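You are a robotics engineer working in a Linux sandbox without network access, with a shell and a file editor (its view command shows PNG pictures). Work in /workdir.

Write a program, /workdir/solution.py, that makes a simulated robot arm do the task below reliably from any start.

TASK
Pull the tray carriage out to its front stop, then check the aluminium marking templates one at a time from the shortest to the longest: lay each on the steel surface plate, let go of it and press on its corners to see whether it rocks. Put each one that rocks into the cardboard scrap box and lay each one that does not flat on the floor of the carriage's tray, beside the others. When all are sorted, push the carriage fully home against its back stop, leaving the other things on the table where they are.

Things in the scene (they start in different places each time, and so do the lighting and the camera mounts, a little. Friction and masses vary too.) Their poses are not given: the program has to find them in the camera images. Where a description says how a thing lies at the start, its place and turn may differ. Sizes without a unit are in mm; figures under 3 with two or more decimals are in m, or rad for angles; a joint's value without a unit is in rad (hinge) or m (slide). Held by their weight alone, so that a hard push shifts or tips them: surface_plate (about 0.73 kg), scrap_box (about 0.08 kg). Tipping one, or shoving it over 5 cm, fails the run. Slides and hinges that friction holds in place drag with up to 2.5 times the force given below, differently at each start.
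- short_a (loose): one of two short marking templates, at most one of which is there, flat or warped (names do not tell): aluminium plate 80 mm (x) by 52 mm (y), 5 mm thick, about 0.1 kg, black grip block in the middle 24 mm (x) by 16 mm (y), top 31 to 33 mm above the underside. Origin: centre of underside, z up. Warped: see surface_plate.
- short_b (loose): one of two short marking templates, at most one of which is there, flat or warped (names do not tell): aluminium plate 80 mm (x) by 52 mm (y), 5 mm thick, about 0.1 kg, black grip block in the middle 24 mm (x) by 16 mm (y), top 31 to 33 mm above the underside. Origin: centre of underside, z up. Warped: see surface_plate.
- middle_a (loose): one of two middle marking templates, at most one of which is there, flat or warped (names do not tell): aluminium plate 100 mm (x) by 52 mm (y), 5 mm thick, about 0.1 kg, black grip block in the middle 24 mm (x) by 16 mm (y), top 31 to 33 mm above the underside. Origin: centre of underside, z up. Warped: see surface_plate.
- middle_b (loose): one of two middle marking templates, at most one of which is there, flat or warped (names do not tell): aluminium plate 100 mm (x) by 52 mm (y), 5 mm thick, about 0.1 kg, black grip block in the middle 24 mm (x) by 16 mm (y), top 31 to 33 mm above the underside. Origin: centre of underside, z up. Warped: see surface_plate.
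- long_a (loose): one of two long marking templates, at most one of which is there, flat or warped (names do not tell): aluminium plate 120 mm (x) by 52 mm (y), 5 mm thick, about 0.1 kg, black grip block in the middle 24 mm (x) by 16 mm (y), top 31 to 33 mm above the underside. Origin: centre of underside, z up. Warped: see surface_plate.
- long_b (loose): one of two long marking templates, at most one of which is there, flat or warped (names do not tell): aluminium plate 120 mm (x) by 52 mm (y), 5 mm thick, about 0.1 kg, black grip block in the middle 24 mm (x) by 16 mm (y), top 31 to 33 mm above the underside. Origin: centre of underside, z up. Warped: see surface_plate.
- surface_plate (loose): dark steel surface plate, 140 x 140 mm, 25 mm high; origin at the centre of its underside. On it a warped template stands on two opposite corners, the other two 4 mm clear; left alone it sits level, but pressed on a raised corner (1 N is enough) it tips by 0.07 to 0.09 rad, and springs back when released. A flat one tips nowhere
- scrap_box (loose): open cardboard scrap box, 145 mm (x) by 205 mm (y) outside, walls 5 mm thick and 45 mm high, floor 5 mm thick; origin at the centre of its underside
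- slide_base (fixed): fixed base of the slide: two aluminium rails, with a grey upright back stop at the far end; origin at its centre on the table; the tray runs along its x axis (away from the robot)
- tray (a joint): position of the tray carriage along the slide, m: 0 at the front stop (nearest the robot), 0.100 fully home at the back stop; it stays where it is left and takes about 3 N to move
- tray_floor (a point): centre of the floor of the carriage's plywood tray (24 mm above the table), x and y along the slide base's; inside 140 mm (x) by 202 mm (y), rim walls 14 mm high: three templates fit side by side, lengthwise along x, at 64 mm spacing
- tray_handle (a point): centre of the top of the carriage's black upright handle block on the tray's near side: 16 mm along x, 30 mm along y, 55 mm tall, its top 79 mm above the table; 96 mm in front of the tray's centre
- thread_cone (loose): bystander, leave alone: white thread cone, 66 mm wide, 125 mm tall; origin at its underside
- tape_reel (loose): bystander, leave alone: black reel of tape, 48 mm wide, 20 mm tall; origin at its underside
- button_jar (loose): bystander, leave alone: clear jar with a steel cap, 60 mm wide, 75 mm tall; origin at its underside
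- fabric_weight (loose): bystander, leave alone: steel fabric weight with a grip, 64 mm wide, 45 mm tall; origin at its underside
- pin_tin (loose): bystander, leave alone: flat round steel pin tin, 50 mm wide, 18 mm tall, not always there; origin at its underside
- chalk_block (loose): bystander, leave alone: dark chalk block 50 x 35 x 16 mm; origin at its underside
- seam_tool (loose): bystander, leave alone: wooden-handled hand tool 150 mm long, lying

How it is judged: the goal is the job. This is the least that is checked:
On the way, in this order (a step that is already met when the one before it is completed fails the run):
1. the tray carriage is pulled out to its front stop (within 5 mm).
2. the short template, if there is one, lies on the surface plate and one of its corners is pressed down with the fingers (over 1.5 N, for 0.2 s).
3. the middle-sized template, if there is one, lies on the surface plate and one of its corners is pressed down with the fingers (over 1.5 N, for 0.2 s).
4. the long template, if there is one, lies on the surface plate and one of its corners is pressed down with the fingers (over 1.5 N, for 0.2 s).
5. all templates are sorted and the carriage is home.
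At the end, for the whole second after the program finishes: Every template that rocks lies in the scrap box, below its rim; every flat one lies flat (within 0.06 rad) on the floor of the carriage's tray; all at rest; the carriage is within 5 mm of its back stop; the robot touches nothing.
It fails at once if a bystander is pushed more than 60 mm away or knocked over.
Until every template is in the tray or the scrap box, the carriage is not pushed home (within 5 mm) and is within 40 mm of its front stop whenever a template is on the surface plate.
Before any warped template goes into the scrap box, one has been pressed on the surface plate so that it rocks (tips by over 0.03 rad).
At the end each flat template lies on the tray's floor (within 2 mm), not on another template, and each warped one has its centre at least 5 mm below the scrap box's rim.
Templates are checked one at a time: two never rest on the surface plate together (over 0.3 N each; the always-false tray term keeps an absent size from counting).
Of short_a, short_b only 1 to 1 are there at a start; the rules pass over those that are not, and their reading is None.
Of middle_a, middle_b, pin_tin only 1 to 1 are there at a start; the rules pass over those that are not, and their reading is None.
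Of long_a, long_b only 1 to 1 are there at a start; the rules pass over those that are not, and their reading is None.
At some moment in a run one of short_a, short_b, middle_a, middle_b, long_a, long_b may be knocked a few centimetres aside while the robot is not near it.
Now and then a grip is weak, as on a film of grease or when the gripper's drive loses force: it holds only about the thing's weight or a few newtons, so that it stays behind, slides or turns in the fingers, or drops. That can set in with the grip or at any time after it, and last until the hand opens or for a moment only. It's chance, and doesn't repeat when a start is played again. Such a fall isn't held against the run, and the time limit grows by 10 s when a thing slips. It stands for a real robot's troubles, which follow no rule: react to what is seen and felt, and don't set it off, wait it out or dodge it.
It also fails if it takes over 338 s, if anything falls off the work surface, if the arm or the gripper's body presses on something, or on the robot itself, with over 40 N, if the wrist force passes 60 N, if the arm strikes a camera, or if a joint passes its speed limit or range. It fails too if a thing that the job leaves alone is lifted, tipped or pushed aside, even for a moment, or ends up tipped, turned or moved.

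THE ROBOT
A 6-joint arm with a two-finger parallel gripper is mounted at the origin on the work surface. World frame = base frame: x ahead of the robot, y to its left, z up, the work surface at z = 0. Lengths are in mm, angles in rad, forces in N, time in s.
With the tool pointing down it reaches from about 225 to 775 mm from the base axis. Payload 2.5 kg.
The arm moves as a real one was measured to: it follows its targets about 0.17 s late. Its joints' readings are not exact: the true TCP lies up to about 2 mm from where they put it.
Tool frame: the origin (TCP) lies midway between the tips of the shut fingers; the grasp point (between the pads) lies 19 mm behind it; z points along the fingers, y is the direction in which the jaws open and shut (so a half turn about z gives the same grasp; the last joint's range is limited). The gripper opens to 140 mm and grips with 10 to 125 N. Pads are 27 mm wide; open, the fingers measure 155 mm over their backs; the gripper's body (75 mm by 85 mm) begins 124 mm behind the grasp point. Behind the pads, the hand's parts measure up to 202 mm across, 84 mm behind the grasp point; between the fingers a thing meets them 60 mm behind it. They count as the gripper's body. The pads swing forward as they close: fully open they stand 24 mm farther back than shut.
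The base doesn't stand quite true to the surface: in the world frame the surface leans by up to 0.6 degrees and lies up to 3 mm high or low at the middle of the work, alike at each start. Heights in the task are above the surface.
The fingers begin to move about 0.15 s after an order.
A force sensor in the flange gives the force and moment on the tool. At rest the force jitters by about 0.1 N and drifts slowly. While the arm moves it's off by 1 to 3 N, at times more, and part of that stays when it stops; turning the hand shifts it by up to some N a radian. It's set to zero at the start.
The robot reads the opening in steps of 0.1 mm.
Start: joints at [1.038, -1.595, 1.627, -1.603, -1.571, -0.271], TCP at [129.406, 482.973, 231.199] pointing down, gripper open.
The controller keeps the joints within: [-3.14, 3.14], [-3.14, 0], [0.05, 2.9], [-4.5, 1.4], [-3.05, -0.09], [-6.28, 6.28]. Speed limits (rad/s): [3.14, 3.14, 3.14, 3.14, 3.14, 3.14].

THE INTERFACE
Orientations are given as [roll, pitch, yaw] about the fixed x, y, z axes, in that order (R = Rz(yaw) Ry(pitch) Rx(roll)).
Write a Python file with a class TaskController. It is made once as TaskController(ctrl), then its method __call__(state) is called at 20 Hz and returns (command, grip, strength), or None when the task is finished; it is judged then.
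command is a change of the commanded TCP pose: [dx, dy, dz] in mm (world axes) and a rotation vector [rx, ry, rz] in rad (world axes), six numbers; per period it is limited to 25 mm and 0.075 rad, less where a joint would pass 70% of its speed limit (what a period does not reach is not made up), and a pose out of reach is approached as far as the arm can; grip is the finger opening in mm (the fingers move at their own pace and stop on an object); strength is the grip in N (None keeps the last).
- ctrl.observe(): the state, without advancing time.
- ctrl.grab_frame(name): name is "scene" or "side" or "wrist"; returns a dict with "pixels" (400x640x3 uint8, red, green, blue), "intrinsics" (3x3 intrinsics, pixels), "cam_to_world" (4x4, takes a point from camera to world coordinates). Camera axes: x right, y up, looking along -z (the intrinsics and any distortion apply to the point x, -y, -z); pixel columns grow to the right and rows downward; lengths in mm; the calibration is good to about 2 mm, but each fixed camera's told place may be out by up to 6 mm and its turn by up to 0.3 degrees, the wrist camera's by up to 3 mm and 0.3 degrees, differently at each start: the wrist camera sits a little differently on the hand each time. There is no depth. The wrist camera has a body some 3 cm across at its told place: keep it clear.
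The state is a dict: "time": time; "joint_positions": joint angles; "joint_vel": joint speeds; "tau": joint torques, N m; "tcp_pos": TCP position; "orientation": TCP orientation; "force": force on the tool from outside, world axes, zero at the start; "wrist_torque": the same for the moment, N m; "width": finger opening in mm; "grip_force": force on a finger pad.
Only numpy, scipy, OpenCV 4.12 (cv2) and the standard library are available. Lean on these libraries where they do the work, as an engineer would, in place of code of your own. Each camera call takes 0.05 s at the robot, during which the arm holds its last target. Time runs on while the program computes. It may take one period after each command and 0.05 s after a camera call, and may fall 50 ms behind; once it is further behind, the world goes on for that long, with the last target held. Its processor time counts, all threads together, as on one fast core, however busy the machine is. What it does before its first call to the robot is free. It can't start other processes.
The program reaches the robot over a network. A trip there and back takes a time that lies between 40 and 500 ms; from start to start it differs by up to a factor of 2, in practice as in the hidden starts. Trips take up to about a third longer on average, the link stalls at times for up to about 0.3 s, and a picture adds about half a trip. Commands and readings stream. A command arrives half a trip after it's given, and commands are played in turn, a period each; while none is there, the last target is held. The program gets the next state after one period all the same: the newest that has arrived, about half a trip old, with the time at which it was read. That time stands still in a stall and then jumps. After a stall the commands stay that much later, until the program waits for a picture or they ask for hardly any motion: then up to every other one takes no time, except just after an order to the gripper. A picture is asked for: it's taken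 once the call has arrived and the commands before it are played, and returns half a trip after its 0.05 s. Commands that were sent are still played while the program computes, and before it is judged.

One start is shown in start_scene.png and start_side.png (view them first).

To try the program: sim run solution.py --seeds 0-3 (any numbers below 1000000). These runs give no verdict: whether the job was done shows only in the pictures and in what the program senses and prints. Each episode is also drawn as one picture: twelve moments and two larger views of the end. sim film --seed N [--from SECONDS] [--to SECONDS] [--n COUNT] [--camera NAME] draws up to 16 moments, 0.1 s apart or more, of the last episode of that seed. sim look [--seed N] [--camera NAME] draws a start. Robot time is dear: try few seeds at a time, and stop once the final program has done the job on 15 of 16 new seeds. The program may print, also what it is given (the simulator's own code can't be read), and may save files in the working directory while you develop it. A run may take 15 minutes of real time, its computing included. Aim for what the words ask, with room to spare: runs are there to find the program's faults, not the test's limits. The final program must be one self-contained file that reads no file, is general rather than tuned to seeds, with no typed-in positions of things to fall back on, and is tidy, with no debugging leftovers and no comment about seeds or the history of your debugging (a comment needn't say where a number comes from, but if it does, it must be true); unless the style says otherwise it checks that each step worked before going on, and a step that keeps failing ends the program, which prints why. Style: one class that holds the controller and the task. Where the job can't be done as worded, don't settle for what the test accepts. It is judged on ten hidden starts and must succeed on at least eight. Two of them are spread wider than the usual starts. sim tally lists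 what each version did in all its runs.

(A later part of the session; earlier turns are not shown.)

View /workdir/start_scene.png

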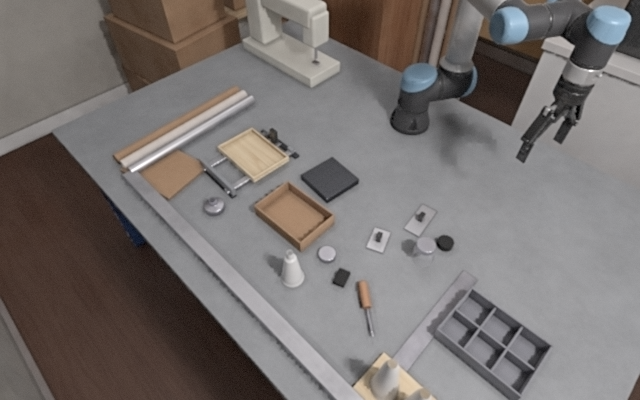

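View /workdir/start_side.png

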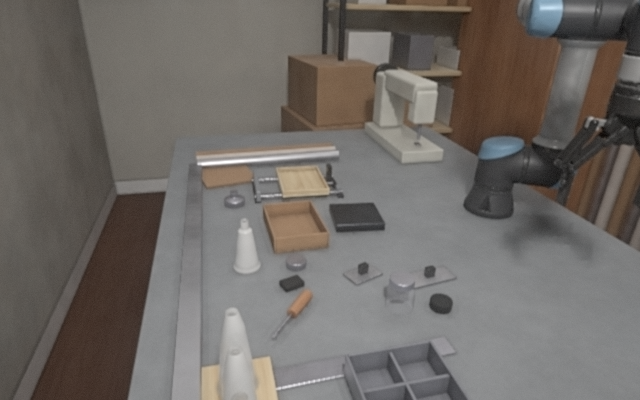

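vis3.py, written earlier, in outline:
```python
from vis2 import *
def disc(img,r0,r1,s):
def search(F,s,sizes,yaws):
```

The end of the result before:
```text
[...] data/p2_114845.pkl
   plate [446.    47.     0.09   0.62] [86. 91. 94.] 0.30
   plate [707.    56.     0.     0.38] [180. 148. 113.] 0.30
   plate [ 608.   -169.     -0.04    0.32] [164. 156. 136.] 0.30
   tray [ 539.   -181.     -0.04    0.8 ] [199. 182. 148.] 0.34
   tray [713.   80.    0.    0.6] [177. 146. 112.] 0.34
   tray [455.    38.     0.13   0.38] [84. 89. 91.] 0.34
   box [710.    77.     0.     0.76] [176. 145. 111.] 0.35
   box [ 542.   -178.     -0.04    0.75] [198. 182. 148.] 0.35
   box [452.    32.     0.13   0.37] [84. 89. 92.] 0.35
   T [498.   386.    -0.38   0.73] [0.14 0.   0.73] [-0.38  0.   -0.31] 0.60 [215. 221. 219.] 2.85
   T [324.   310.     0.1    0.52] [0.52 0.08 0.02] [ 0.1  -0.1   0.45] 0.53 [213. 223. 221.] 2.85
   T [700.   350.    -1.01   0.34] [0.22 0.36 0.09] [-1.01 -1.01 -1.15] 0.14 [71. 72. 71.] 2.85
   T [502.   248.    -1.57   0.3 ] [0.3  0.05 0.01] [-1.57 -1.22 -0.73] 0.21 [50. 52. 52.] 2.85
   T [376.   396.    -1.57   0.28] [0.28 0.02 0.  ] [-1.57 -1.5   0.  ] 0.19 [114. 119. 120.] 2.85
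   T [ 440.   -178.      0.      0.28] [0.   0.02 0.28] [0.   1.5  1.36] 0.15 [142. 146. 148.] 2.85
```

```bash
cd /workdir; cat > vis4.py <<'E'
from vis3 import *
area=(230,850,-520,600)
def joint(objs,freemask,k1free=False):
    # objs: list of (frames,kind,pose,L,W)
    x=np.r_[np.zeros(8),np.concatenate([np.r_[o[2],o[3],o[4]] for o in objs])]
    x0=x.copy()
    sig=np.r_[[2,2,2,.003,.003,.003],.05 if k1free else 1e-6,.01 if k1free else 1e-6,np.concatenate([[50,50,3,.006,.006,1,5*fm+1e-3,5*fm+1e-3] for fm in freemask])]
    for r in (6,3,2):
        M=[]
        for i,(fs,kind,_,L,W) in enumerate(objs):
            P,D=outline(L,W);q=x[8+8*i:16+8*i]
            for f in fs:
                ok,uv,n=edges(cor(f,x[:6]),chan(f,kind),q,P*[q[6]/L,q[7]/W,1],D,r);M.append((i,f,P[ok]/[L,W,1],uv[ok],n[ok]))
        def res(u):
            x=x0+u*sig;o=[]
            for i,f,P,uv,n in M:
                q=x[8+8*i:16+8*i];w=proj(cor(f,x[:6]),place(q,P*[q[6],q[7],1]));c=f['intrinsics'][:2,2];d=(w-c)/322
                w=c+(w-c)*(1+x[7]+x[6]*(d*d).sum(1,keepdims=True))
                o.append(((w-uv)*n).sum(1)/.5)
            o=np.concatenate(o);res.o=o
            return np.r_[np.sign(o)*np.sqrt(np.log1p(o*o)),u]
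        u=least_squares(res,(x-x0)/sig).x;x=x0+u*sig
    return x,np.median(abs(res.o))*.5
for fn in sorted(glob.glob('data/p2_*')):
    fr,_=pickle.load(open(fn,'rb'));print(fn)
    o={}
    for name,z,size in (('plate',25,(140,140)),('tray',38,(150,212))):
        F,C=field(fr[1:7],z+2,area,3);S,A=search(F,3,[size],np.radians(np.arange(-45,45,2.5)))
        o[name]=peaks(S[0],A[0],area,3,2,60)
    P=lambda p,z:np.array([p[0],p[1],z,0,0,p[2]])
    pl=(fr[7:10],'g',P(o['plate'][0],25),140,140)
    x,e=joint([pl],[0]);print(x[:3],np.degrees(x[3:6]),x[8:14],e)
    x,e=joint([pl,(fr[5:7],'warm',P(o['tray'][0],38),150,212),(fr[3:4],'warm',P(o['tray'][1],45),145,205)],[0,1,1],True);print(x[:3],np.degrees(x[3:6]),x[6:8]*100,x[8:],e)
E
python3 vis4.py
```

```text
data/p2_111012.pkl
[-0.5   0.69 -0.96] [0.04 0.17 0.04] [411.95  73.29  27.44  -0.01   0.01   0.17] 0.34765346582762857
[ 0.1   1.17 -0.49] [0.04 0.16 0.29] [-0.38  0.4 ] [ 412.04   73.33   27.29   -0.01    0.01    0.17  140.    140.    577.96 -254.79   37.85    0.      0.      0.    152.17  211.63  691.75   65.82   44.52    0.      0.     -0.04  143.66  203.12] 0.11304485612902099
data/p2_111853.pkl
[2.2  1.85 1.28] [ 0.13 -0.1  -0.02] [433.4  -25.78  23.11  -0.    -0.    -0.13] 0.046023926609459774
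[2.37 1.88 0.56] [ 0.11 -0.09  0.1 ] [-0.31 -0.35] [ 433.51  -25.91   24.24   -0.     -0.     -0.13  140.    140.    557.51 -244.96   38.25   -0.      0.     -0.03  151.06  214.39  691.89  -27.71   45.21    0.      0.      0.04  145.02  206.19] 0.06378050331645232
data/p2_112199.pkl
[1.85 0.13 0.43] [0.04 0.23 0.05] [407.76 117.97  24.13  -0.     0.     0.08] 0.23992145099520565
[1.72 0.35 0.09] [0.01 0.14 0.32] [-0.5  -0.01] [ 407.38  117.64   24.3    -0.      0.      0.08  140.    140.    556.98 -247.15   38.5    -0.      0.      0.01  151.09  214.59  588.24   68.34   45.17   -0.      0.     -0.05  145.01  205.97] 0.06939984399672354
data/p2_112281.pkl
[-0.64  0.82  0.12] [-0.04  0.06  0.02] [417.45 -72.21  25.15   0.     0.     0.01] 0.2142474581156763
[-0.77  0.88 -0.25] [-0.06  0.    0.2 ] [ 0.33 -0.2 ] [ 417.8   -72.4    25.18    0.     -0.      0.01  140.    140.    495.84 -347.19   38.61    0.      0.     -0.07  151.77  215.31  607.07   81.77   45.19   -0.      0.      0.05  145.03  206.08] 0.09727090773543623
data/p2_113959.pkl
[-0.44  0.12  0.98] [0.08 0.25 0.06] [429.38  76.51  22.92  -0.     0.     0.08] 0.15152343889635844
[-0.35  0.36  0.41] [0.02 0.21 0.35] [-0.28 -0.13] [ 429.12   76.27   23.06   -0.      0.      0.08  140.    140.    552.77 -236.18   38.98   -0.      0.      0.05  151.08  214.35  684.47   30.69   45.23    0.      0.     -0.06  145.7   205.87] 0.08061908748735178
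data/p2_114845.pkl
[0.6  1.58 0.9 ] [ 0.07 -0.01  0.  ] [449.68  48.5   23.81  -0.    -0.     0.11] 0.09851623977107185
[0.51 1.42 0.33] [ 0.07 -0.08  0.28] [-0.42 -0.28] [ 449.52   48.32   24.66    0.     -0.01    0.11  140.    140.    542.26 -178.89   38.08   -0.      0.     -0.04  151.08  215.25  710.04   78.78   45.23   -0.      0.     -0.01  145.72  205.81] 0.08478713730747203
```

```bash
cd /workdir; cat > solution.py <<'E'
"""Check marking templates for rocking and sort them into the tray or the scrap box.

Every thing is tracked as its top outline: a rectangle with a pose (x, y, z, roll, pitch, yaw),
found in the wrist camera's pictures. Steps that move the robot are generators which yield one
command per period. Lengths are in mm, angles in rad, forces in N, time in s.
"""
from types import SimpleNamespace

import cv2
import numpy as np
from scipy.optimize import least_squares
from scipy.spatial.transform import Rotation

PERIOD = 0.05
UP = np.array([0.0, 0.0, 1.0])

# The things: outline, its height above the table, and the room inside and its floor's height.
PLATE = dict(name="surface plate", size=(140, 140), height=25, room=(140, 140), floor=25)
TRAY = dict(name="tray", size=(151, 214), height=38, room=(140, 202), floor=24, spacing=64)
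BOX = dict(name="scrap box", size=(145, 205), height=45, room=(135, 195), floor=5, spacing=62)
TEMPLATE_NAMES = {80: "short template", 100: "middle template", 120: "long template"}
TEMPLATE_WIDTH, TEMPLATE_THICKNESS, BLOCK_WIDTH = 52, 5, 16
HANDLE_OFFSET, HANDLE_TOP, HANDLE_WIDTH, STROKE = 96, 79, 16, 100

# The hand.
TIP_SIZE = np.array([27.0, 15.0])       # footprint of the shut fingertips
OPENING = 34                            # the open fingers stay within a template's outline
GRIP = 20                               # light, so that a blocked thing slides in the fingers
TIP_CLEARANCE = 6                       # fingertips above the plate of a gripped template
HAND_IN_PICTURE = np.array([(0, 345), (190, 234), (255, 209), (385, 209), (450, 234),
                            (640, 345), (640, 400), (0, 400)])
CAMERA_AHEAD = 90                       # from the TCP to the middle of the clear view
TRAVEL_HEIGHT = 145                     # above everything in the work area

# The survey covers the table within reach in front of the robot.
SWEEP = [(300, 400), (540, 330), (570, 20), (540, -290), (310, -290), (300, 60)]
SWEEP_HEIGHT = 300
WORK_AREA = (220, 830, -560, 600)

# How far a fit may move each pose component from its guess (one standard deviation).
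LYING = np.array([20, 20, 0.5, 0.003, 0.003, 0.3])
UNSURE_HEIGHT = np.array([20, 20, 10, 0.003, 0.003, 0.3])
ANYHOW = np.array([20, 20, 20, 0.3, 0.3, 0.3])
MOUNT_ERROR = np.array([2, 2, 1.5, 0.003, 0.003, 0.003])

CORNER_OVERLAP = 11                     # how far the fingertips reach over a corner
ROCKS_ABOVE, FLAT_BELOW = 1.5, 0.8      # height difference between the pressed diagonals
TRIES = 4


class TaskController:
    def __init__(self, ctrl):
        cv2.setNumThreads(1)
        self.ctrl = ctrl
        self.state = ctrl.observe()
        self.pos = np.array(self.state["tcp_pos"], float)
        self.rot = Rotation.from_euler("xyz", self.state["orientation"])
        self.opening, self.strength = OPENING, GRIP
        self.clear_view = np.zeros((400, 640), np.uint8)
        self.clear_view[3:, 3:-3] = 1
        cv2.fillPoly(self.clear_view, [HAND_IN_PICTURE], 0)
        self.mount = np.zeros(6)        # correction of the wrist camera's told pose
        self.table = 0.0                # height of the work surface
        self.plate = self.tray = self.box = self.front_stop = None
        self.templates = []
        self.job = self.run()

    def __call__(self, state):
        self.state = state
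        try:
            return next(self.job), self.opening, self.strength
        except StopIteration:
            return None
        except RuntimeError as error:
            self.say(f"Stopped: {error}")
            return None

    def say(self, text):
        print(f"[{self.state['time']:6.1f}] {text}")

    # ------------------------------------------------------------------ the task

    def run(self):
        yield from self.survey()
        yield from self.calibrate()
        yield from self.pull_carriage()
        for template in self.templates:
            rocks = yield from self.check(template)
            yield from self.sort(template, self.box if rocks else self.tray)
        for container in (self.box, self.tray):
            if self.contents(container):
                yield from self.tidy(container)
        yield from self.push_carriage()
        self.say("All templates are sorted and the carriage is home.")

    def survey(self):
        """Find the plate, the tray, the box and the templates."""
        for _ in range(2):
            frames = yield from self.sweep()
            if self.find_fixtures(frames):
                yield from self.list_templates(frames)
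                if {80, 120} <= {t.size[0] for t in self.templates}:
                    return
        raise RuntimeError("the plate, the tray, the box or a template was not found")

    def find_fixtures(self, frames):
        plates = self.find(frames, "dark", [PLATE["size"]], self.table + PLATE["height"])
        wooden = self.find(frames, "warm", [BOX["size"]], self.table + 42)[:2]
        if not plates or len(wooden) < 2 or min(plates[0].score, wooden[1].score) < 0.3:
            return False
        wooden.sort(key=lambda seen: seen.warmth)       # plywood is paler than cardboard
        self.plate, self.tray, self.box = (
            SimpleNamespace(pose=seen.pose, wooden=model is not PLATE, **model)
            for seen, model in zip([plates[0]] + wooden, (PLATE, TRAY, BOX)))
        self.plate.pose[5] = self.wrap(self.plate.pose[5], np.pi / 2)
        return True

    def list_templates(self, frames):
        """Keep the best match for each length, taking a closer look at the doubtful ones."""
        found = {}
        for seen in self.find_templates(frames, self.table):
            if seen.score < 0.25 or self.on_slide(seen.pose):
                continue
            if seen.score < 0.5 or seen.size[0] in found:
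                frame = yield from self.look_at(seen.pose)
                closer = [c for c in self.find_templates([frame], self.table, seen.pose)
                          if c.score > 0.4 and not self.on_slide(c.pose)]
            else:
                closer = [seen]
            for seen in closer:
                if all(self.gap(seen.pose, other.pose) > 40 for other in found.values()):
                    found.setdefault(seen.size[0], seen)
        self.templates = [SimpleNamespace(name=TEMPLATE_NAMES[length], size=seen.size,
                                          pose=seen.pose, wooden=False, container=None, slot=None)
                          for length, seen in sorted(found.items())]
        self.say("Found: " + ", ".join(t.name for t in self.templates))

    def calibrate(self):
        """Feel the plate's height, then find the camera's mount from three views of the plate."""
        self.opening = 0
        yield from self.travel(self.plate.pose[:3] + 12 * UP, self.hand_down(0))
        yield from self.set_fingers(0)
        if not (yield from self.creep(-UP, 20, lead=0.5, force=2)):
            raise RuntimeError("the surface plate was not felt where it was seen")
        self.table = self.state["tcp_pos"][2] - PLATE["height"]
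        for thing in (self.plate, self.tray, self.box):
            thing.pose[2] = self.table + thing.height
        frames = []
        for yaw in (np.pi / 2, 0, -np.pi / 2):
            frames.append((yield from self.look_at(self.plate.pose, yaw)))
        fit = self.fit(self.plate, frames, LYING, free_mount=True)
        if fit.support < 0.6:
            raise RuntimeError("the views of the surface plate do not agree")
        self.plate.pose, self.mount = fit.pose, fit.mount

    def pull_carriage(self):
        yield from self.measure(self.tray)
        for _ in range(TRIES):
            if (yield from self.slide_to_stop(-1, 0)):
                self.front_stop = self.tray.pose.copy()
                self.say("The carriage is at its front stop.")
                return
        raise RuntimeError("the carriage could not be pulled to its front stop")

    def push_carriage(self):
        if not self.contents(self.tray):
            yield from self.measure(self.tray)
        for _ in range(TRIES):
            left = STROKE - self.local(self.front_stop, self.tray.pose[:3])[0]
            stopped = yield from self.slide_to_stop(1, max(left - 5, 0))
            if stopped and self.local(self.front_stop, self.tray.pose[:3])[0] > STROKE - 3:
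                return
        raise RuntimeError("the carriage could not be pushed home")

    def slide_to_stop(self, sign, free_run):
        """Move the carriage by its handle; true if it met a stop and is then seen to be there."""
        yaw = self.tray.pose[5]
        axis = np.array([np.cos(yaw), np.sin(yaw), 0])
        hand = self.hand_down(yaw - np.pi / 2)
        handle = self.tray.pose[:3] - HANDLE_OFFSET * axis
        handle[2] = self.table + HANDLE_TOP - 28
        yield from self.travel(handle + 40 * UP, hand, OPENING)
        yield from self.move(handle, speed=80)
        yield from self.settle()
        unloaded = yield from self.resting_force()
        yield from self.set_fingers(0)
        stopped = False
        if self.holds(HANDLE_WIDTH):
            guard = dict(force=16, zero=unloaded, guided=True)
            stopped = yield from self.creep(sign * axis, free_run, lead=8, **guard)
            if not stopped:
                stopped = yield from self.creep(sign * axis, STROKE + 5 - free_run, lead=0.9, **guard)
            stopped = stopped and self.holds(HANDLE_WIDTH)
            yield from self.unload()
        self.tray.pose[:2] += (self.pos - handle)[:2]
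        felt = self.tray.pose.copy()
        yield from self.set_fingers(OPENING)
        yield from self.measure(self.tray)
        return stopped and abs(self.local(felt, self.tray.pose[:3])[0]) < 3

    def check(self, template):
        """Lay a template on the plate and press its corners; true if it rocks."""
        for _ in range(2):
            yield from self.lay_on_plate(template)
            heights = yield from self.press_corners(template)
            twist = abs(heights[0] + heights[2] - heights[1] - heights[3]) / 2
            uneven = max(abs(heights[0] - heights[2]), abs(heights[1] - heights[3]))
            self.say(f"{template.name}: pressed corners at {np.round(heights, 1)} mm")
            if uneven < 1.5 and not FLAT_BELOW <= twist <= ROCKS_ABOVE:
                return twist > ROCKS_ABOVE
        raise RuntimeError(f"pressing the {template.name} gave no clear answer")

    def lay_on_plate(self, template):
        for _ in range(TRIES + 1):
            yield from self.locate(template)
            if self.lies_in(template, self.plate, margin=2):
                return
            if not (yield from self.transfer(template, self.plate, 0)):
                yield from self.locate(template)
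                yield from self.measure(self.plate)
        raise RuntimeError(f"the {template.name} could not be laid on the surface plate")

    def press_corners(self, template):
        """Press the four corners in turn; the heights above the plate at which they are firm."""
        reach = np.array(template.size) / 2 + TIP_SIZE / 2 - CORNER_OVERLAP
        corners = self.world(template.pose, [(*(reach * signs), 0)
                                             for signs in ((-1, 1), (1, 1), (1, -1), (-1, -1))])
        self.opening = 0
        yield from self.travel(corners[0] + 8 * UP, self.hand_down(template.pose[5]))
        yield from self.set_fingers(0, 2 * GRIP)
        heights = []
        for corner in corners:
            yield from self.move(corner + 8 * UP)
            yield from self.move(corner + 6 * UP)
            yield from self.settle()
            if not (yield from self.creep(-UP, 14, lead=0.35, force=4)):
                raise RuntimeError(f"nothing was felt under a corner of the {template.name}")
            yield from self.wait(0.5)
            heights.append(self.state["tcp_pos"][2] - self.plate.pose[2])
            yield from self.move(corner + 8 * UP)
        return np.array(heights)

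    def sort(self, template, container):
        """Give a checked template the next place in its container and put it there."""
        yield from self.tidy(container)
        template.slot = (len(self.contents(container)) - 1) * container.spacing
        template.container = container
        yield from self.stow(template)
        self.say(f"The {template.name} lies in the {container.name}.")

    def stow(self, template):
        for _ in range(TRIES + 1):
            yield from self.locate(template)
            if self.is_stowed(template):
                return
            if not (yield from self.transfer(template, template.container, template.slot)):
                yield from self.locate(template)
                yield from self.measure(template.container)
        raise RuntimeError(f"the {template.name} could not be laid in the {template.container.name}")

    def tidy(self, container):
        """Measure a container afresh and put back any of its templates that has left its place."""
        frame = yield from self.measure(container)
        strays = [t for t in self.contents(container)
                  if not (self.spot(t, frame) and self.is_stowed(t))]
        for template in strays:
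            yield from self.stow(template)

    def contents(self, container):
        return [t for t in self.templates if t.container is container]

    def is_stowed(self, template):
        """Flat on its container's floor, and clear of the neighbouring places."""
        across = self.local(template.container.pose, self.corners(template))[:, 1]
        return (self.lies_in(template, template.container, margin=-1)
                and np.abs(across - template.slot).max() < TEMPLATE_WIDTH / 2 + 7)

    # ------------------------------------------------------------------ handling a template

    def transfer(self, template, place, slot):
        """Carry a located template to a place; false if the grip failed on the way."""
        if not (yield from self.grasp(template)):
            return False
        goal = self.world(place.pose, (0, slot, place.floor - place.height + TEMPLATE_THICKNESS))
        release = goal + TIP_CLEARANCE * UP
        height = self.carry_height(template, goal)
        hand = self.hand_down(place.pose[5])
        for point, turn in (((*self.pos[:2], height), None), ((*goal[:2], height), hand),
                            (release + 25 * UP, None)):
            yield from self.move(point, turn, speed=300, going=lambda: self.holds(BLOCK_WIDTH))
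        yield from self.settle()
        held = self.holds(BLOCK_WIDTH)
        if held:
            zero = yield from self.resting_force()
            if not (yield from self.creep(-UP, 21, lead=4, force=6, zero=zero)):
                yield from self.settle()
                yield from self.creep(-UP, 8, lead=0.45, force=3, zero=zero)
            yield from self.unload()
            template.pose = np.array([*goal, 0, 0, place.pose[5]])
        else:
            self.say(f"The {template.name} slipped from the fingers.")
            template.pose[:2] = self.pos[:2]
        yield from self.set_fingers(OPENING)
        return held

    def carry_height(self, template, goal):
        """TCP height for a carry: over the rims, or over the handle and the bystanders too."""
        handle = self.world(self.tray.pose, (-HANDLE_OFFSET, 0, 0))
        path = np.linspace(template.pose[:2], goal[:2], 30)
        low = (self.lies_in(template, self.plate, margin=0)
               and np.linalg.norm(path - handle[:2], axis=1).min() > template.size[0] / 2 + 25)
        obstacle = BOX["height"] if low else HANDLE_TOP
        return self.table + obstacle + 22 + TEMPLATE_THICKNESS + TIP_CLEARANCE

    def grasp(self, template):
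        """Grip a template's block, after a last look from just above it."""
        hand = Rotation.from_euler("xyz", template.pose[3:]) * self.hand_down(0)
        yield from self.travel(self.world(template.pose, (0, 0, 42)), hand, OPENING)
        fit = self.fit(template, [(yield from self.picture())], LYING)
        if fit.support < 0.5 or self.gap(fit.pose, template.pose) > 5:
            self.say(f"The {template.name} is not where it was seen.")
            return False
        grip = self.world(template.pose, (0, 0, TIP_CLEARANCE))
        if self.is_level(template):
            yield from self.move(grip, speed=80)
            yield from self.settle()
        elif (yield from self.creep(hand.apply(UP), 42 - TIP_CLEARANCE, lead=1, force=4)):
            yield from self.move(self.pos - 3 * hand.apply(UP))
        yield from self.set_fingers(0)
        if self.holds(BLOCK_WIDTH):
            return True
        self.say(f"The grip on the {template.name} failed.")
        yield from self.set_fingers(OPENING)
        return False

    def holds(self, width):
        return abs(self.state["width"] - width) < 4

    # ------------------------------------------------------------------ keeping track of things

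    def sweep(self):
        frames = []
        for x, y in SWEEP:
            yield from self.travel((x, y, self.table + SWEEP_HEIGHT), self.hand_down(0), OPENING)
            frames.append((yield from self.picture()))
        return frames

    def look_at(self, pose, yaw=0.0, aside=0.0):
        """Take a picture from above a pose."""
        hand = self.hand_down(yaw)
        point = np.array([*pose[:2], self.table + TRAVEL_HEIGHT])
        yield from self.travel(point - hand.apply([CAMERA_AHEAD, aside, 0]), hand, OPENING)
        return (yield from self.picture())

    def measure(self, thing):
        """Update the pose of the plate, the tray or the box; returns the picture used."""
        for _ in range(3):
            guess = thing.pose.copy()
            frame = yield from self.look_at(guess)
            fit = self.fit(thing, [frame], LYING)
            if fit.support > 0.7:
                thing.pose = np.array([*fit.pose[:2], guess[2], 0, 0, fit.pose[5]])
                return frame
            cue = "warm" if thing.wooden else "dark"
            for seen in self.find([frame], cue, [thing.size], guess[2], guess)[:1]:
                thing.pose[:2] = seen.pose[:2]
                thing.pose[5] += self.wrap(seen.pose[5] - guess[5], np.pi / 2)
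        raise RuntimeError(f"the {thing.name} is not seen where it should be")

    def locate(self, template):
        """Update a template's pose: look where it was, and failing that everywhere."""
        if (yield from self.locate_nearby(template)):
            return
        self.say(f"Searching for the {template.name}.")
        frames = yield from self.sweep()
        candidates = [seen for rise in (0, 15, 28)
                      for seen in self.find_templates(frames, self.table + rise, like=template)]
        for seen in sorted(candidates, key=lambda seen: -seen.score)[:4]:
            template.pose = seen.pose
            if (yield from self.locate_nearby(template)):
                return
        raise RuntimeError(f"the {template.name} was not found lying with its block up")

    def locate_nearby(self, template):
        frame = yield from self.look_at(template.pose)
        if self.spot(template, frame):
            return True
        floor = template.pose[2] - TEMPLATE_THICKNESS
        for seen in self.find_templates([frame], floor, template.pose, like=template)[:2]:
            if seen.score < 0.2:
                break
            template.pose = seen.pose
            frame = yield from self.look_at(template.pose)
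            if self.spot(template, frame) or (yield from self.locate_askew(template, frame)):
                return True
        return False

    def spot(self, template, frame):
        """Update a template's pose from one picture, if it is seen lying flat on a floor."""
        near = [seen for seen in self.find_templates([frame], template.pose[2] - TEMPLATE_THICKNESS,
                                                     template.pose, reach=25)
                if seen.size == template.size and seen.score > 0.35]
        if not near:
            return False
        fit = self.fit(near[0], [frame], UNSURE_HEIGHT)
        near[0].pose = fit.pose
        floor = self.floor_under(near[0], template)
        if floor is None or abs(fit.pose[2] - TEMPLATE_THICKNESS - floor) > 8:
            return False
        near[0].pose[2] = floor + TEMPLATE_THICKNESS
        fit = self.fit(near[0], [frame], LYING)
        if fit.support < 0.6:
            return False
        template.pose = np.array([*fit.pose[:2], floor + TEMPLATE_THICKNESS, 0, 0,
                                  self.wrap(fit.pose[5], np.pi)])
        return True

    def locate_askew(self, template, frame):
        """Find the full pose of a template that may lean on something, from three views."""
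        frames = [frame]
        for aside in (-70, 70):
            frames.append((yield from self.look_at(template.pose, aside=aside)))
        fits = []
        for rise in (8, 22, 36):
            for tilt in ((0, 0), (0.3, 0), (-0.3, 0), (0, 0.3), (0, -0.3)):
                pose = np.array([*template.pose[:2], self.table + rise, *tilt, template.pose[5]])
                guess = SimpleNamespace(pose=pose, size=template.size, wooden=False)
                fits.append(self.fit(guess, frames, ANYHOW))
        best = max(fits, key=lambda fit: fit.support)
        if best.support < 0.55 or np.hypot(*best.pose[3:5]) > 0.7:
            return False
        template.pose = best.pose
        return True

    def floor_under(self, seen, template):
        """Height of the floor that an outline lies on; None if it overlaps an edge or a template."""
        if any(self.overlaps(seen, other) for other in self.templates if other is not template):
            return None
        for place in (self.plate, self.tray, self.box):
            if self.margin_in(seen, place) > -1:
                return self.table + place.floor
            if self.overlaps(seen, place):
                return None
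        return None if self.on_slide(seen.pose) else self.table

    def lies_in(self, template, place, margin):
        rise = template.pose[2] - TEMPLATE_THICKNESS - self.table - place.floor
        return self.margin_in(template, place) > margin and self.is_level(template) and abs(rise) < 4

    def margin_in(self, thing, place):
        corners = self.local(place.pose, self.corners(thing))[:, :2]
        return (np.array(place.room) / 2 - np.abs(corners)).min()

    def overlaps(self, one, other):
        area, _ = cv2.intersectConvexConvex(*(self.corners(thing)[:, :2].astype(np.float32)
                                              for thing in (one, other)))
        return area > 40

    def on_slide(self, pose):
        x, y, _ = np.abs(self.local(self.tray.pose, pose[:3]))
        return x < TRAY["size"][0] / 2 + STROKE and y < TRAY["size"][1] / 2

    @staticmethod
    def is_level(thing):
        return np.hypot(*thing.pose[3:5]) < 0.05

    # ------------------------------------------------------------------ vision

    def picture(self):
        yield from self.settle()
        return self.ctrl.grab_frame("wrist")

    @staticmethod
    def projection(frame, mount):
        """The 3x4 matrix from world points to pixels, given a correction of the camera's mount."""
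        correction = np.eye(4)
        correction[:3, :3] = cv2.Rodrigues(mount[3:])[0]
        correction[:3, 3] = mount[:3]
        world_to_camera = np.linalg.inv(frame["cam_to_world"] @ correction)[:3]
        return frame["intrinsics"] @ np.diag([1, -1, -1]) @ world_to_camera

    def project(self, frame, mount, points):
        matrix = self.projection(frame, mount)
        pixels = points @ matrix[:, :3].T + matrix[:, 3]
        return pixels[:, :2] / pixels[:, 2:]

    def top_view(self, frames, z, origin, shape, cell):
        """Merge pictures on the plane at height z (rows along x, columns along y).

        Returns the colours, and the edges as complex numbers: a strength from 0 to 1, and twice
        the direction of the edge's normal.
        """
        colour = np.zeros((*shape, 3), np.float32)
        edges = np.zeros(shape, np.complex64)
        views = np.zeros(shape, np.float32)
        grid = np.array([[0, cell, origin[0]], [cell, 0, origin[1]], [0, 0, z], [0, 0, 1]])
        mean = np.full((1, 3), 1 / 3)
        for frame in frames:
            warp = self.projection(frame, self.mount) @ grid
            image, seen = (cv2.warpPerspective(source, warp, shape[::-1],
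                                               flags=how | cv2.WARP_INVERSE_MAP).astype(np.float32)
                           for source, how in ((frame["pixels"], cv2.INTER_LINEAR),
                                               (self.clear_view, cv2.INTER_NEAREST)))
            gx, gy = (cv2.Sobel(image, -1, *order, scale=1 / 8) for order in ((0, 1), (1, 0)))
            xx, yy, xy = (cv2.transform(product, mean) for product in (gx * gx, gy * gy, gx * gy))
            edges += seen * (xx - yy + 2j * xy) / (xx + yy + 30)
            colour += seen[..., None] * image
            views += seen
        if views.any():
            colour[views == 0] = np.median((colour[views > 0] / views[views > 0, None])[::20], axis=0)
        views = np.maximum(views, 1)
        return colour / views[..., None], edges / views

    def find_templates(self, frames, floor, near=None, reach=110, like=None):
        sizes = [like.size] if like else [(length, TEMPLATE_WIDTH) for length in TEMPLATE_NAMES]
        found = self.find(frames, "block", sizes, floor + TEMPLATE_THICKNESS, near, reach)
        others = [t for t in self.templates if like and t is not like]
        return [seen for seen in found if all(self.gap(seen.pose, t.pose) > 15 for t in others)]

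    def find(self, frames, cue, sizes, z, near=None, reach=110):
        """Level rectangles at height z, best first, anywhere or within reach of a pose.

        A cue proposes places (a dark block on a lighter plate, a dark face or a warm-coloured
        one), and around each the edges decide the position, the turn and the size.
        """
        cell, play, count = (2, 14, 14) if cue == "block" else (3, 36, 5)
        border = np.hypot(*sizes[-1]) / 2 + 1.5 * play + cell
        area = np.array(WORK_AREA if near is None else
                        (near[0] - reach, near[0] + reach, near[1] - reach, near[1] + reach))
        origin = area[::2] - border
        shape = tuple(int(n) for n in (area[1::2] + border - origin) / cell + 1)
        colour, edges = self.top_view(frames, z, origin, shape, cell)
        grey = colour.mean(axis=2)
        warmth = (colour[..., 0] - colour[..., 2]) / (colour[..., 0] + 1)
        if cue == "block":
            ring = self.ring_mean(grey, 17 / cell, 23 / cell)
            promise = (1 - self.ring_mean(grey, 0, 8 / cell) / (ring + 1)) / 0.3
        elif cue == "dark":
            promise = (1 - self.ring_mean(grey, 0, 60 / cell) / np.median(grey)) / 0.2
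        else:
            promise = self.ring_mean(warmth - np.median(warmth), 0, 70 / cell) / 0.15
        rim = int(border / cell)
        promise = np.pad(promise[rim:-rim, rim:-rim], rim)
        found = []
        for _ in range(count):
            row, column = np.unravel_index(promise.argmax(), shape)
            weight = min(promise[row, column], 1)
            if weight < 0.35:
                break
            cv2.circle(promise, (int(column), int(row)), 2 * play // cell, 0, -1)
            score, size, centre, yaw = max(
                (self.match(edges, (row, column), size, cell, play) for size in sizes),
                key=lambda match: match[0])
            row, column = centre
            found.append(SimpleNamespace(
                score=score * weight, size=size, wooden=cue == "warm",
                pose=np.array([*(origin + cell * np.array(centre)), z, 0, 0, yaw]),
                warmth=np.median(warmth[row - 15:row + 15, column - 15:column + 15])))
        found.sort(key=lambda seen: -seen.score)
        return [seen for i, seen in enumerate(found)
                if all(self.gap(seen.pose, better.pose) > 0.7 * seen.size[1] for better in found[:i])]

    @staticmethod
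    def ring_mean(image, inner, outer):
        radius = np.hypot(*np.mgrid[-int(outer):int(outer) + 1, -int(outer):int(outer) + 1])
        kernel = ((radius >= inner) & (radius <= outer)).astype(np.float32)
        return cv2.filter2D(image, -1, kernel / kernel.sum())

    @staticmethod
    def match(edges, around, size, cell, play):
        """The rectangle near a cell whose four sides best agree with the edges."""
        columns = edges.shape[1]
        steps = np.arange(-(play // cell), play // cell + 1)
        centres = ((around[0] + steps[:, None]) * columns + around[1] + steps).ravel()
        yaws = np.radians(np.arange(-90, 90, 3))
        along = np.linspace(-0.92, 0.92, 8)
        half_x, half_y = np.array(size) / 2 / cell
        sides = np.array([half_x + 1j * half_y * along, -half_x + 1j * half_y * along,
                          half_x * along + 1j * half_y, half_x * along - 1j * half_y])
        points = np.round(np.exp(1j * yaws)[:, None, None] * sides)
        offsets = (points.real * columns + points.imag).astype(np.int32)
        sampled = edges.take(centres.astype(np.int32)[:, None, None, None] + offsets).mean(axis=3)
        agreement = (sampled * np.exp(-2j * yaws)[:, None]).real * (1, 1, -1, -1)
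        scores = np.maximum(agreement, 0).prod(axis=2) ** 0.25
        centre, yaw = np.unravel_index(scores.argmax(), scores.shape)
        return scores[centre, yaw], size, divmod(centres[centre], columns), yaws[yaw]

    def fit(self, thing, frames, spread, free_mount=False):
        """Refine a pose to the edges in pictures; support is the share of its outline confirmed."""
        points, tangents = self.outline(thing.size)
        images = [frame["pixels"].astype(np.float32) for frame in frames]
        if thing.wooden:
            images = [image[..., 0] - image[..., 2] for image in images]
        start = np.concatenate([thing.pose, self.mount])
        scale = np.concatenate([spread, MOUNT_ERROR])
        change = np.zeros(12 if free_mount else 6)

        def unpack(change):
            return np.split(start + scale * np.pad(change, (0, 12 - len(change))), 2)

        def misses(change):
            pose, mount = unpack(change)
            outline = self.world(pose, points)
            return np.concatenate([((self.project(frame, mount, outline) - pixels) * normals).sum(1)[hit]
                                   for frame, (pixels, normals, hit, _) in zip(frames, traces)])

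        def cost(change):
            miss = misses(change) / 0.5
            return np.concatenate([np.sign(miss) * np.sqrt(np.log1p(miss ** 2)), change])

        for radius in (6, 3, 2):
            pose, mount = unpack(change)
            traces = [self.trace(image, *(self.project(frame, mount, self.world(pose, p))
                                          for p in (points, points + 4 * tangents)), radius)
                      for frame, image in zip(frames, images)]
            change = least_squares(cost, change, method="lm", max_nfev=12 * len(change)).x
        pose, mount = unpack(change)
        visible = sum(trace[3].sum() for trace in traces)
        support = (np.abs(misses(change)) < 1).sum() / max(visible, 6)
        return SimpleNamespace(pose=pose, mount=mount, support=support)

    def trace(self, image, pixels, ahead, radius):
        """Search across an outline for edges: their pixels, normals, and which are hit and visible."""
        tangents = ahead - pixels
        normals = tangents[:, ::-1] * (1, -1) / np.linalg.norm(tangents, axis=1, keepdims=True)
        across = np.arange(-radius - 1, radius + 1.01, 0.25)
        along = np.linspace(-1, 1, 7)
        grid = (pixels[:, None, None] + across[:, None, None] * normals[:, None, None]
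                + along[:, None] * tangents[:, None, None])
        grid = grid.reshape(len(pixels), -1, 2).astype(np.float32)
        profile = cv2.remap(image, grid, None, cv2.INTER_CUBIC)
        profile = profile.reshape(len(pixels), len(across), len(along), -1).mean(axis=2)
        slope = np.sqrt(((profile[:, 4:] - profile[:, :-4]) ** 2).mean(axis=2))
        across = across[2:-2]
        best = (slope * np.exp(-0.5 * (across / radius) ** 2)).argmax(axis=1)
        visible = cv2.remap(self.clear_view, grid, None, cv2.INTER_NEAREST).all(axis=1)
        hit = visible & (slope[np.arange(len(best)), best] > 4) & (np.abs(across[best]) < radius)
        return pixels + across[best, None] * normals, normals, hit, visible

    # ------------------------------------------------------------------ geometry

    @staticmethod
    def outline(size):
        """Points about 10 mm apart round a rectangle, and the direction of its side at each."""
        points, tangents = [], []
        for axis in (0, 1):
            end = size[axis] / 2 - 7
            for along in np.linspace(-end, end, size[axis] // 10):
                for across in (-size[1 - axis] / 2, size[1 - axis] / 2):
                    points.append((across, along, 0) if axis else (along, across, 0))
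                    tangents.append(np.eye(3)[axis])
        return np.array(points), np.array(tangents)

    def corners(self, thing):
        x, y = np.array(thing.size) / 2
        return self.world(thing.pose, [(x, y, 0), (-x, y, 0), (-x, -y, 0), (x, -y, 0)])

    @staticmethod
    def world(pose, points):
        return Rotation.from_euler("xyz", pose[3:]).apply(points) + pose[:3]

    @staticmethod
    def local(pose, points):
        return Rotation.from_euler("xyz", pose[3:]).apply(points - pose[:3], inverse=True)

    @staticmethod
    def gap(one, other):
        return np.linalg.norm(one[:2] - other[:2])

    @staticmethod
    def wrap(angle, period):
        return (angle + period / 2) % period - period / 2

    @staticmethod
    def hand_down(yaw):
        return Rotation.from_euler("xyz", [np.pi, 0, yaw])

    # ------------------------------------------------------------------ motion

    def command(self, shift=(0, 0, 0), turn=(0, 0, 0)):
        self.pos = self.pos + shift
        self.rot = Rotation.from_rotvec(turn) * self.rot
        return np.concatenate([shift, turn]).astype(float)

    def wait(self, seconds):
        for _ in range(round(seconds / PERIOD)):
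            yield self.command()

    def move(self, point, hand=None, speed=400, going=lambda: True):
        """Move smoothly in a straight line for as long as going() holds."""
        shift = np.array(point) - self.pos
        turn = np.zeros(3) if hand is None else (hand * self.rot.inv()).as_rotvec()
        distance, angle = np.linalg.norm(shift), np.linalg.norm(turn)
        seconds = max(1.5 * distance / speed, 1.5 * angle / 1.3, np.sqrt(6 * distance / 1500),
                      np.sqrt(6 * angle / 8), PERIOD)
        time = np.linspace(0, 1, int(np.ceil(seconds / PERIOD)) + 1)
        for share in np.diff(time ** 2 * (3 - 2 * time)):
            if not going():
                return
            yield self.command(share * shift, share * turn)

    def travel(self, point, hand, opening=None):
        """Go up, across above everything, and down to a pose, and come to rest there."""
        safe = self.table + TRAVEL_HEIGHT
        if self.pos[2] < safe - 1:
            yield from self.move((*self.pos[:2], safe))
        if opening is not None:
            self.opening = opening
        yield from self.move((*point[:2], max(point[2], safe)), hand)
        for _ in range(3):
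            yield from self.move(point, hand)
            if (yield from self.settle()):
                return
            self.pos = np.array(self.state["tcp_pos"], float)
            self.rot = Rotation.from_euler("xyz", self.state["orientation"])
        raise RuntimeError(f"the arm does not reach {np.round(point)}")

    def settle(self):
        """Wait until the arm has caught up with its target; false if it does not."""
        for _ in range(round(2.5 / PERIOD)):
            turn = Rotation.from_euler("xyz", self.state["orientation"]) * self.rot.inv()
            if np.linalg.norm(self.state["tcp_pos"] - self.pos) < 0.25 and turn.magnitude() < 0.002:
                return True
            yield self.command()
        return False

    def resting_force(self):
        readings = []
        for _ in range(4):
            yield self.command()
            readings.append(self.state["force"])
        return np.mean(readings, axis=0)

    def creep(self, direction, distance, lead, force, zero=None, guided=False):
        """Advance until a force opposes the move (true) or the distance is covered (false).

        The target is never more than `lead` ahead of the arm's last reading, which bounds the
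        contact force however late the readings are. A guided move also yields to side forces.
        """
        if zero is None:
            zero = yield from self.resting_force()
        start = self.pos.copy()
        for _ in range(round(45 / PERIOD)):
            load = self.state["force"] - zero
            if -load @ direction > force:
                return True
            if (self.state["tcp_pos"] - start) @ direction > distance - 0.2:
                return False
            ahead = (self.pos - self.state["tcp_pos"]) @ direction
            left = distance - (self.pos - start) @ direction
            step = direction * np.clip(min(lead - ahead, left), 0, lead / 4)
            if guided:
                side = load - (load @ direction) * direction
                step = step + 0.002 * (side - np.clip(side, -3, 3))
            yield self.command(step)
        raise RuntimeError("a guarded move made no headway")

    def unload(self):
        """Take the target back to where the arm stands, so that it stops pressing."""
        yield from self.wait(0.3)
        yield from self.move(self.state["tcp_pos"])

    def set_fingers(self, opening, strength=GRIP):
        """Open or shut the fingers and wait until they are there or have stopped on something."""
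        self.opening, self.strength = opening, strength
        for _ in range(round(2 / PERIOD)):
            arrived = abs(self.state["width"] - opening) < 1
            if arrived or (opening == 0 and self.state["grip_force"] > 0.7 * strength):
                break
            yield self.command()
        yield from self.wait(0.15)
E
cat > devtail.py <<'E'

import pickle
_Base=TaskController
class TaskController(_Base):
    def __init__(s,ctrl):
        s.log=[];s.frames=[];s.ev=[]
        super().__init__(ctrl)
        s.tag=int(ctrl.grab_frame('scene')['cam_to_world'][0,3]*100); print('tag',s.tag)
    def __call__(s,st):
        r=super().__call__(st)
        s.log.append((st,s.pos.copy(),s.opening))
        if r is None or st['time']>330 and len(s.log)%20==0: pickle.dump((s.frames,s.log,s.ev),open('data/r_%d.pkl'%s.tag,'wb'))
        return r
    def picture(s):
        f=yield from super().picture(); f['t']=s.state['time']; f['mount']=s.mount.copy(); s.frames.append(f); return f
    def fit(s,thing,frames,spread,free_mount=False):
        r=super().fit(thing,frames,spread,free_mount)
        s.ev.append((s.state['time'],'fit',thing.size,len(frames),spread[2],thing.pose.copy(),r.pose.copy(),round(r.support,2),r.mount if free_mount else ''));return r
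    def find(s,frames,cue,*a,**k):
        r=super().find(frames,cue,*a,**k)
        s.ev.append((s.state['time'],'find',cue,[(x.size[0],round(float(x.score),2),x.pose[[0,1,5]]) for x in r[:6]]));return r
    def creep(s,d,dist,lead,force,**k):
        t=s.state['time'];p=s.pos.copy();r=yield from super().creep(d,dist,lead,force,**k)
        s.ev.append((t,'creep',lead,r,round(s.state['time']-t,1),round(float((s.state['tcp_pos']-p)@d),2),s.state['tcp_pos']));return r
E
cat > ev.py <<'E'
import pickle,sys,numpy as np
np.set_printoptions(precision=2,suppress=True,linewidth=200)
fr,log,ev=pickle.load(open('data/r_%s.pkl'%sys.argv[1],'rb'))
a,b=(float(sys.argv[2]),float(sys.argv[3])) if len(sys.argv)>3 else (0,999)
if len(sys.argv)>4:
    for st,p,g in [l for l in log if a<=l[0]['time']<=b][::int(sys.argv[4])]: print('%.2f'%st['time'],p,st['tcp_pos'],st['force'],'%.1f %.2f'%(st['width'],st['grip_force']),g)
else:
  for e in ev:
    if a<=e[0]<=b: print('%.1f'%e[0],*[str(x).replace('array','') for x in e[1:]])
E
cat > offl.py <<'E'
from solution import *
import pickle,glob,time
np.set_printoptions(precision=2,suppress=True,linewidth=200)
class C:
    def observe(s): return dict(tcp_pos=np.zeros(3),orientation=np.zeros(3),time=0)
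if __name__=='__main__':
  for fn in sorted(glob.glob('data/p2_*')):
    fr,_=pickle.load(open(fn,'rb'));c=TaskController(C());t=time.time()
    print(c.find_fixtures(fr[1:7]),c.plate.pose,c.tray.pose,c.box.pose,time.time()-t);t=time.time()
    print([(s.size[0],round(s.score,2),c.on_slide(s.pose)) for s in c.find_templates(fr[1:7],0)][:7],time.time()-t);t=time.time()
    f=c.fit(c.plate,fr[7:10],LYING,True);print(f.pose,f.mount,f.support,time.time()-t)
E
python3 offl.py
```

```text
True [412.01  70.01  25.     0.     0.     0.16] [ 574.45 -256.55   42.      0.      0.      0.  ] [691.45  61.45  42.     0.     0.    -0.05] 0.4955739974975586
[(120, np.float64(0.71), np.False_), (100, np.float64(0.69), np.False_), (80, np.float64(0.61), np.False_), (80, np.float64(0.35), np.False_), (80, np.float64(0.3), np.False_), (80, np.float64(0.23), np.False_), (80, np.float64(0.17), np.True_)] 0.45645880699157715
[412.32  73.28  24.83  -0.     0.     0.17] [ 1.6   0.79  1.63  0.   -0.   -0.  ] 0.6722689075630253 0.5088212490081787
True [430.01 -22.99  25.     0.     0.    -0.1 ] [ 553.45 -238.55   42.      0.      0.      0.  ] [688.45 -25.55  42.     0.     0.     0.05] 0.48218607902526855
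[(100, np.float64(0.77), np.False_), (80, np.float64(0.75), np.False_), (120, np.float64(0.63), np.False_), (80, np.float64(0.42), np.True_), (80, np.float64(0.33), np.False_), (80, np.float64(0.29), np.False_), (80, np.float64(0.24), np.False_)] 0.38234496116638184
[433.43 -25.8   24.72  -0.    -0.    -0.13] [ 2.16  1.41  2.72  0.   -0.   -0.  ] 0.9090909090909091 0.20431947708129883
True [409.01 118.01  25.     0.     0.     0.1 ] [ 553.45 -247.55   42.      0.      0.      0.  ] [586.45  67.45  42.     0.     0.    -0.05] 0.48613762855529785
[(100, np.float64(0.73), np.False_), (80, np.float64(0.72), np.False_), (120, np.float64(0.69), np.False_), (80, np.float64(0.33), np.False_), (80, np.float64(0.25), np.False_), (80, np.float64(0.22), np.True_), (120, np.float64(0.21), np.False_)] 0.3549020290374756
[407.77 117.94  24.88  -0.     0.     0.08] [2.48 0.09 1.1  0.   0.01 0.  ] 0.9473684210526315 0.16376471519470215
True [418.01 -70.99  25.     0.     0.     0.  ] [ 493.45 -346.55   42.      0.      0.     -0.05] [604.45  79.45  42.     0.     0.     0.05] 0.36948680877685547
[(100, np.float64(0.72), np.False_), (120, np.float64(0.61), np.False_), (80, np.float64(0.54), np.False_), (80, np.float64(0.29), np.False_), (100, np.float64(0.14), np.True_), (80, np.float64(0.13), np.True_), (120, np.float64(0.11), np.True_)] 0.343977689743042
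[417.49 -72.27  24.97   0.     0.     0.01] [-0.44  0.95  0.36 -0.    0.    0.  ] 0.9340659340659341 0.1136927604675293
True [424.01  73.01  25.     0.     0.     0.1 ] [ 550.45 -238.55   42.      0.      0.      0.05] [682.45  28.45  42.     0.     0.    -0.05] 0.374326229095459
[(100, np.float64(0.7), np.False_), (80, np.float64(0.68), np.False_), (120, np.float64(0.59), np.False_), (80, np.float64(0.25), np.False_), (80, np.float64(0.21), np.False_), (120, np.float64(0.15), np.True_), (120, np.float64(0.13), np.False_)] 0.42980360984802246
[425.58  72.08  24.9   -0.     0.     0.08] [ 3.34 -2.91  0.51 -0.    0.    0.  ] 0.7033898305084746 0.356478214263916
True [448.01  49.01  25.     0.     0.     0.1 ] [ 538.45 -178.55   42.      0.      0.     -0.05] [709.45  76.45  42.     0.     0.     0.  ] 0.3646566867828369
[(120, np.float64(0.77), np.False_), (80, np.float64(0.64), np.False_), (80, np.float64(0.32), np.True_), (80, np.float64(0.28), np.False_), (80, np.float64(0.28), np.False_), (80, np.float64(0.16), np.False_), (100, np.float64(0.15), np.True_)] 0.38665246963500977
[449.71  48.48  24.82   0.    -0.     0.11] [ 0.42  1.31  1.8   0.   -0.   -0.  ] 0.7867647058823529 0.15738463401794434
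```

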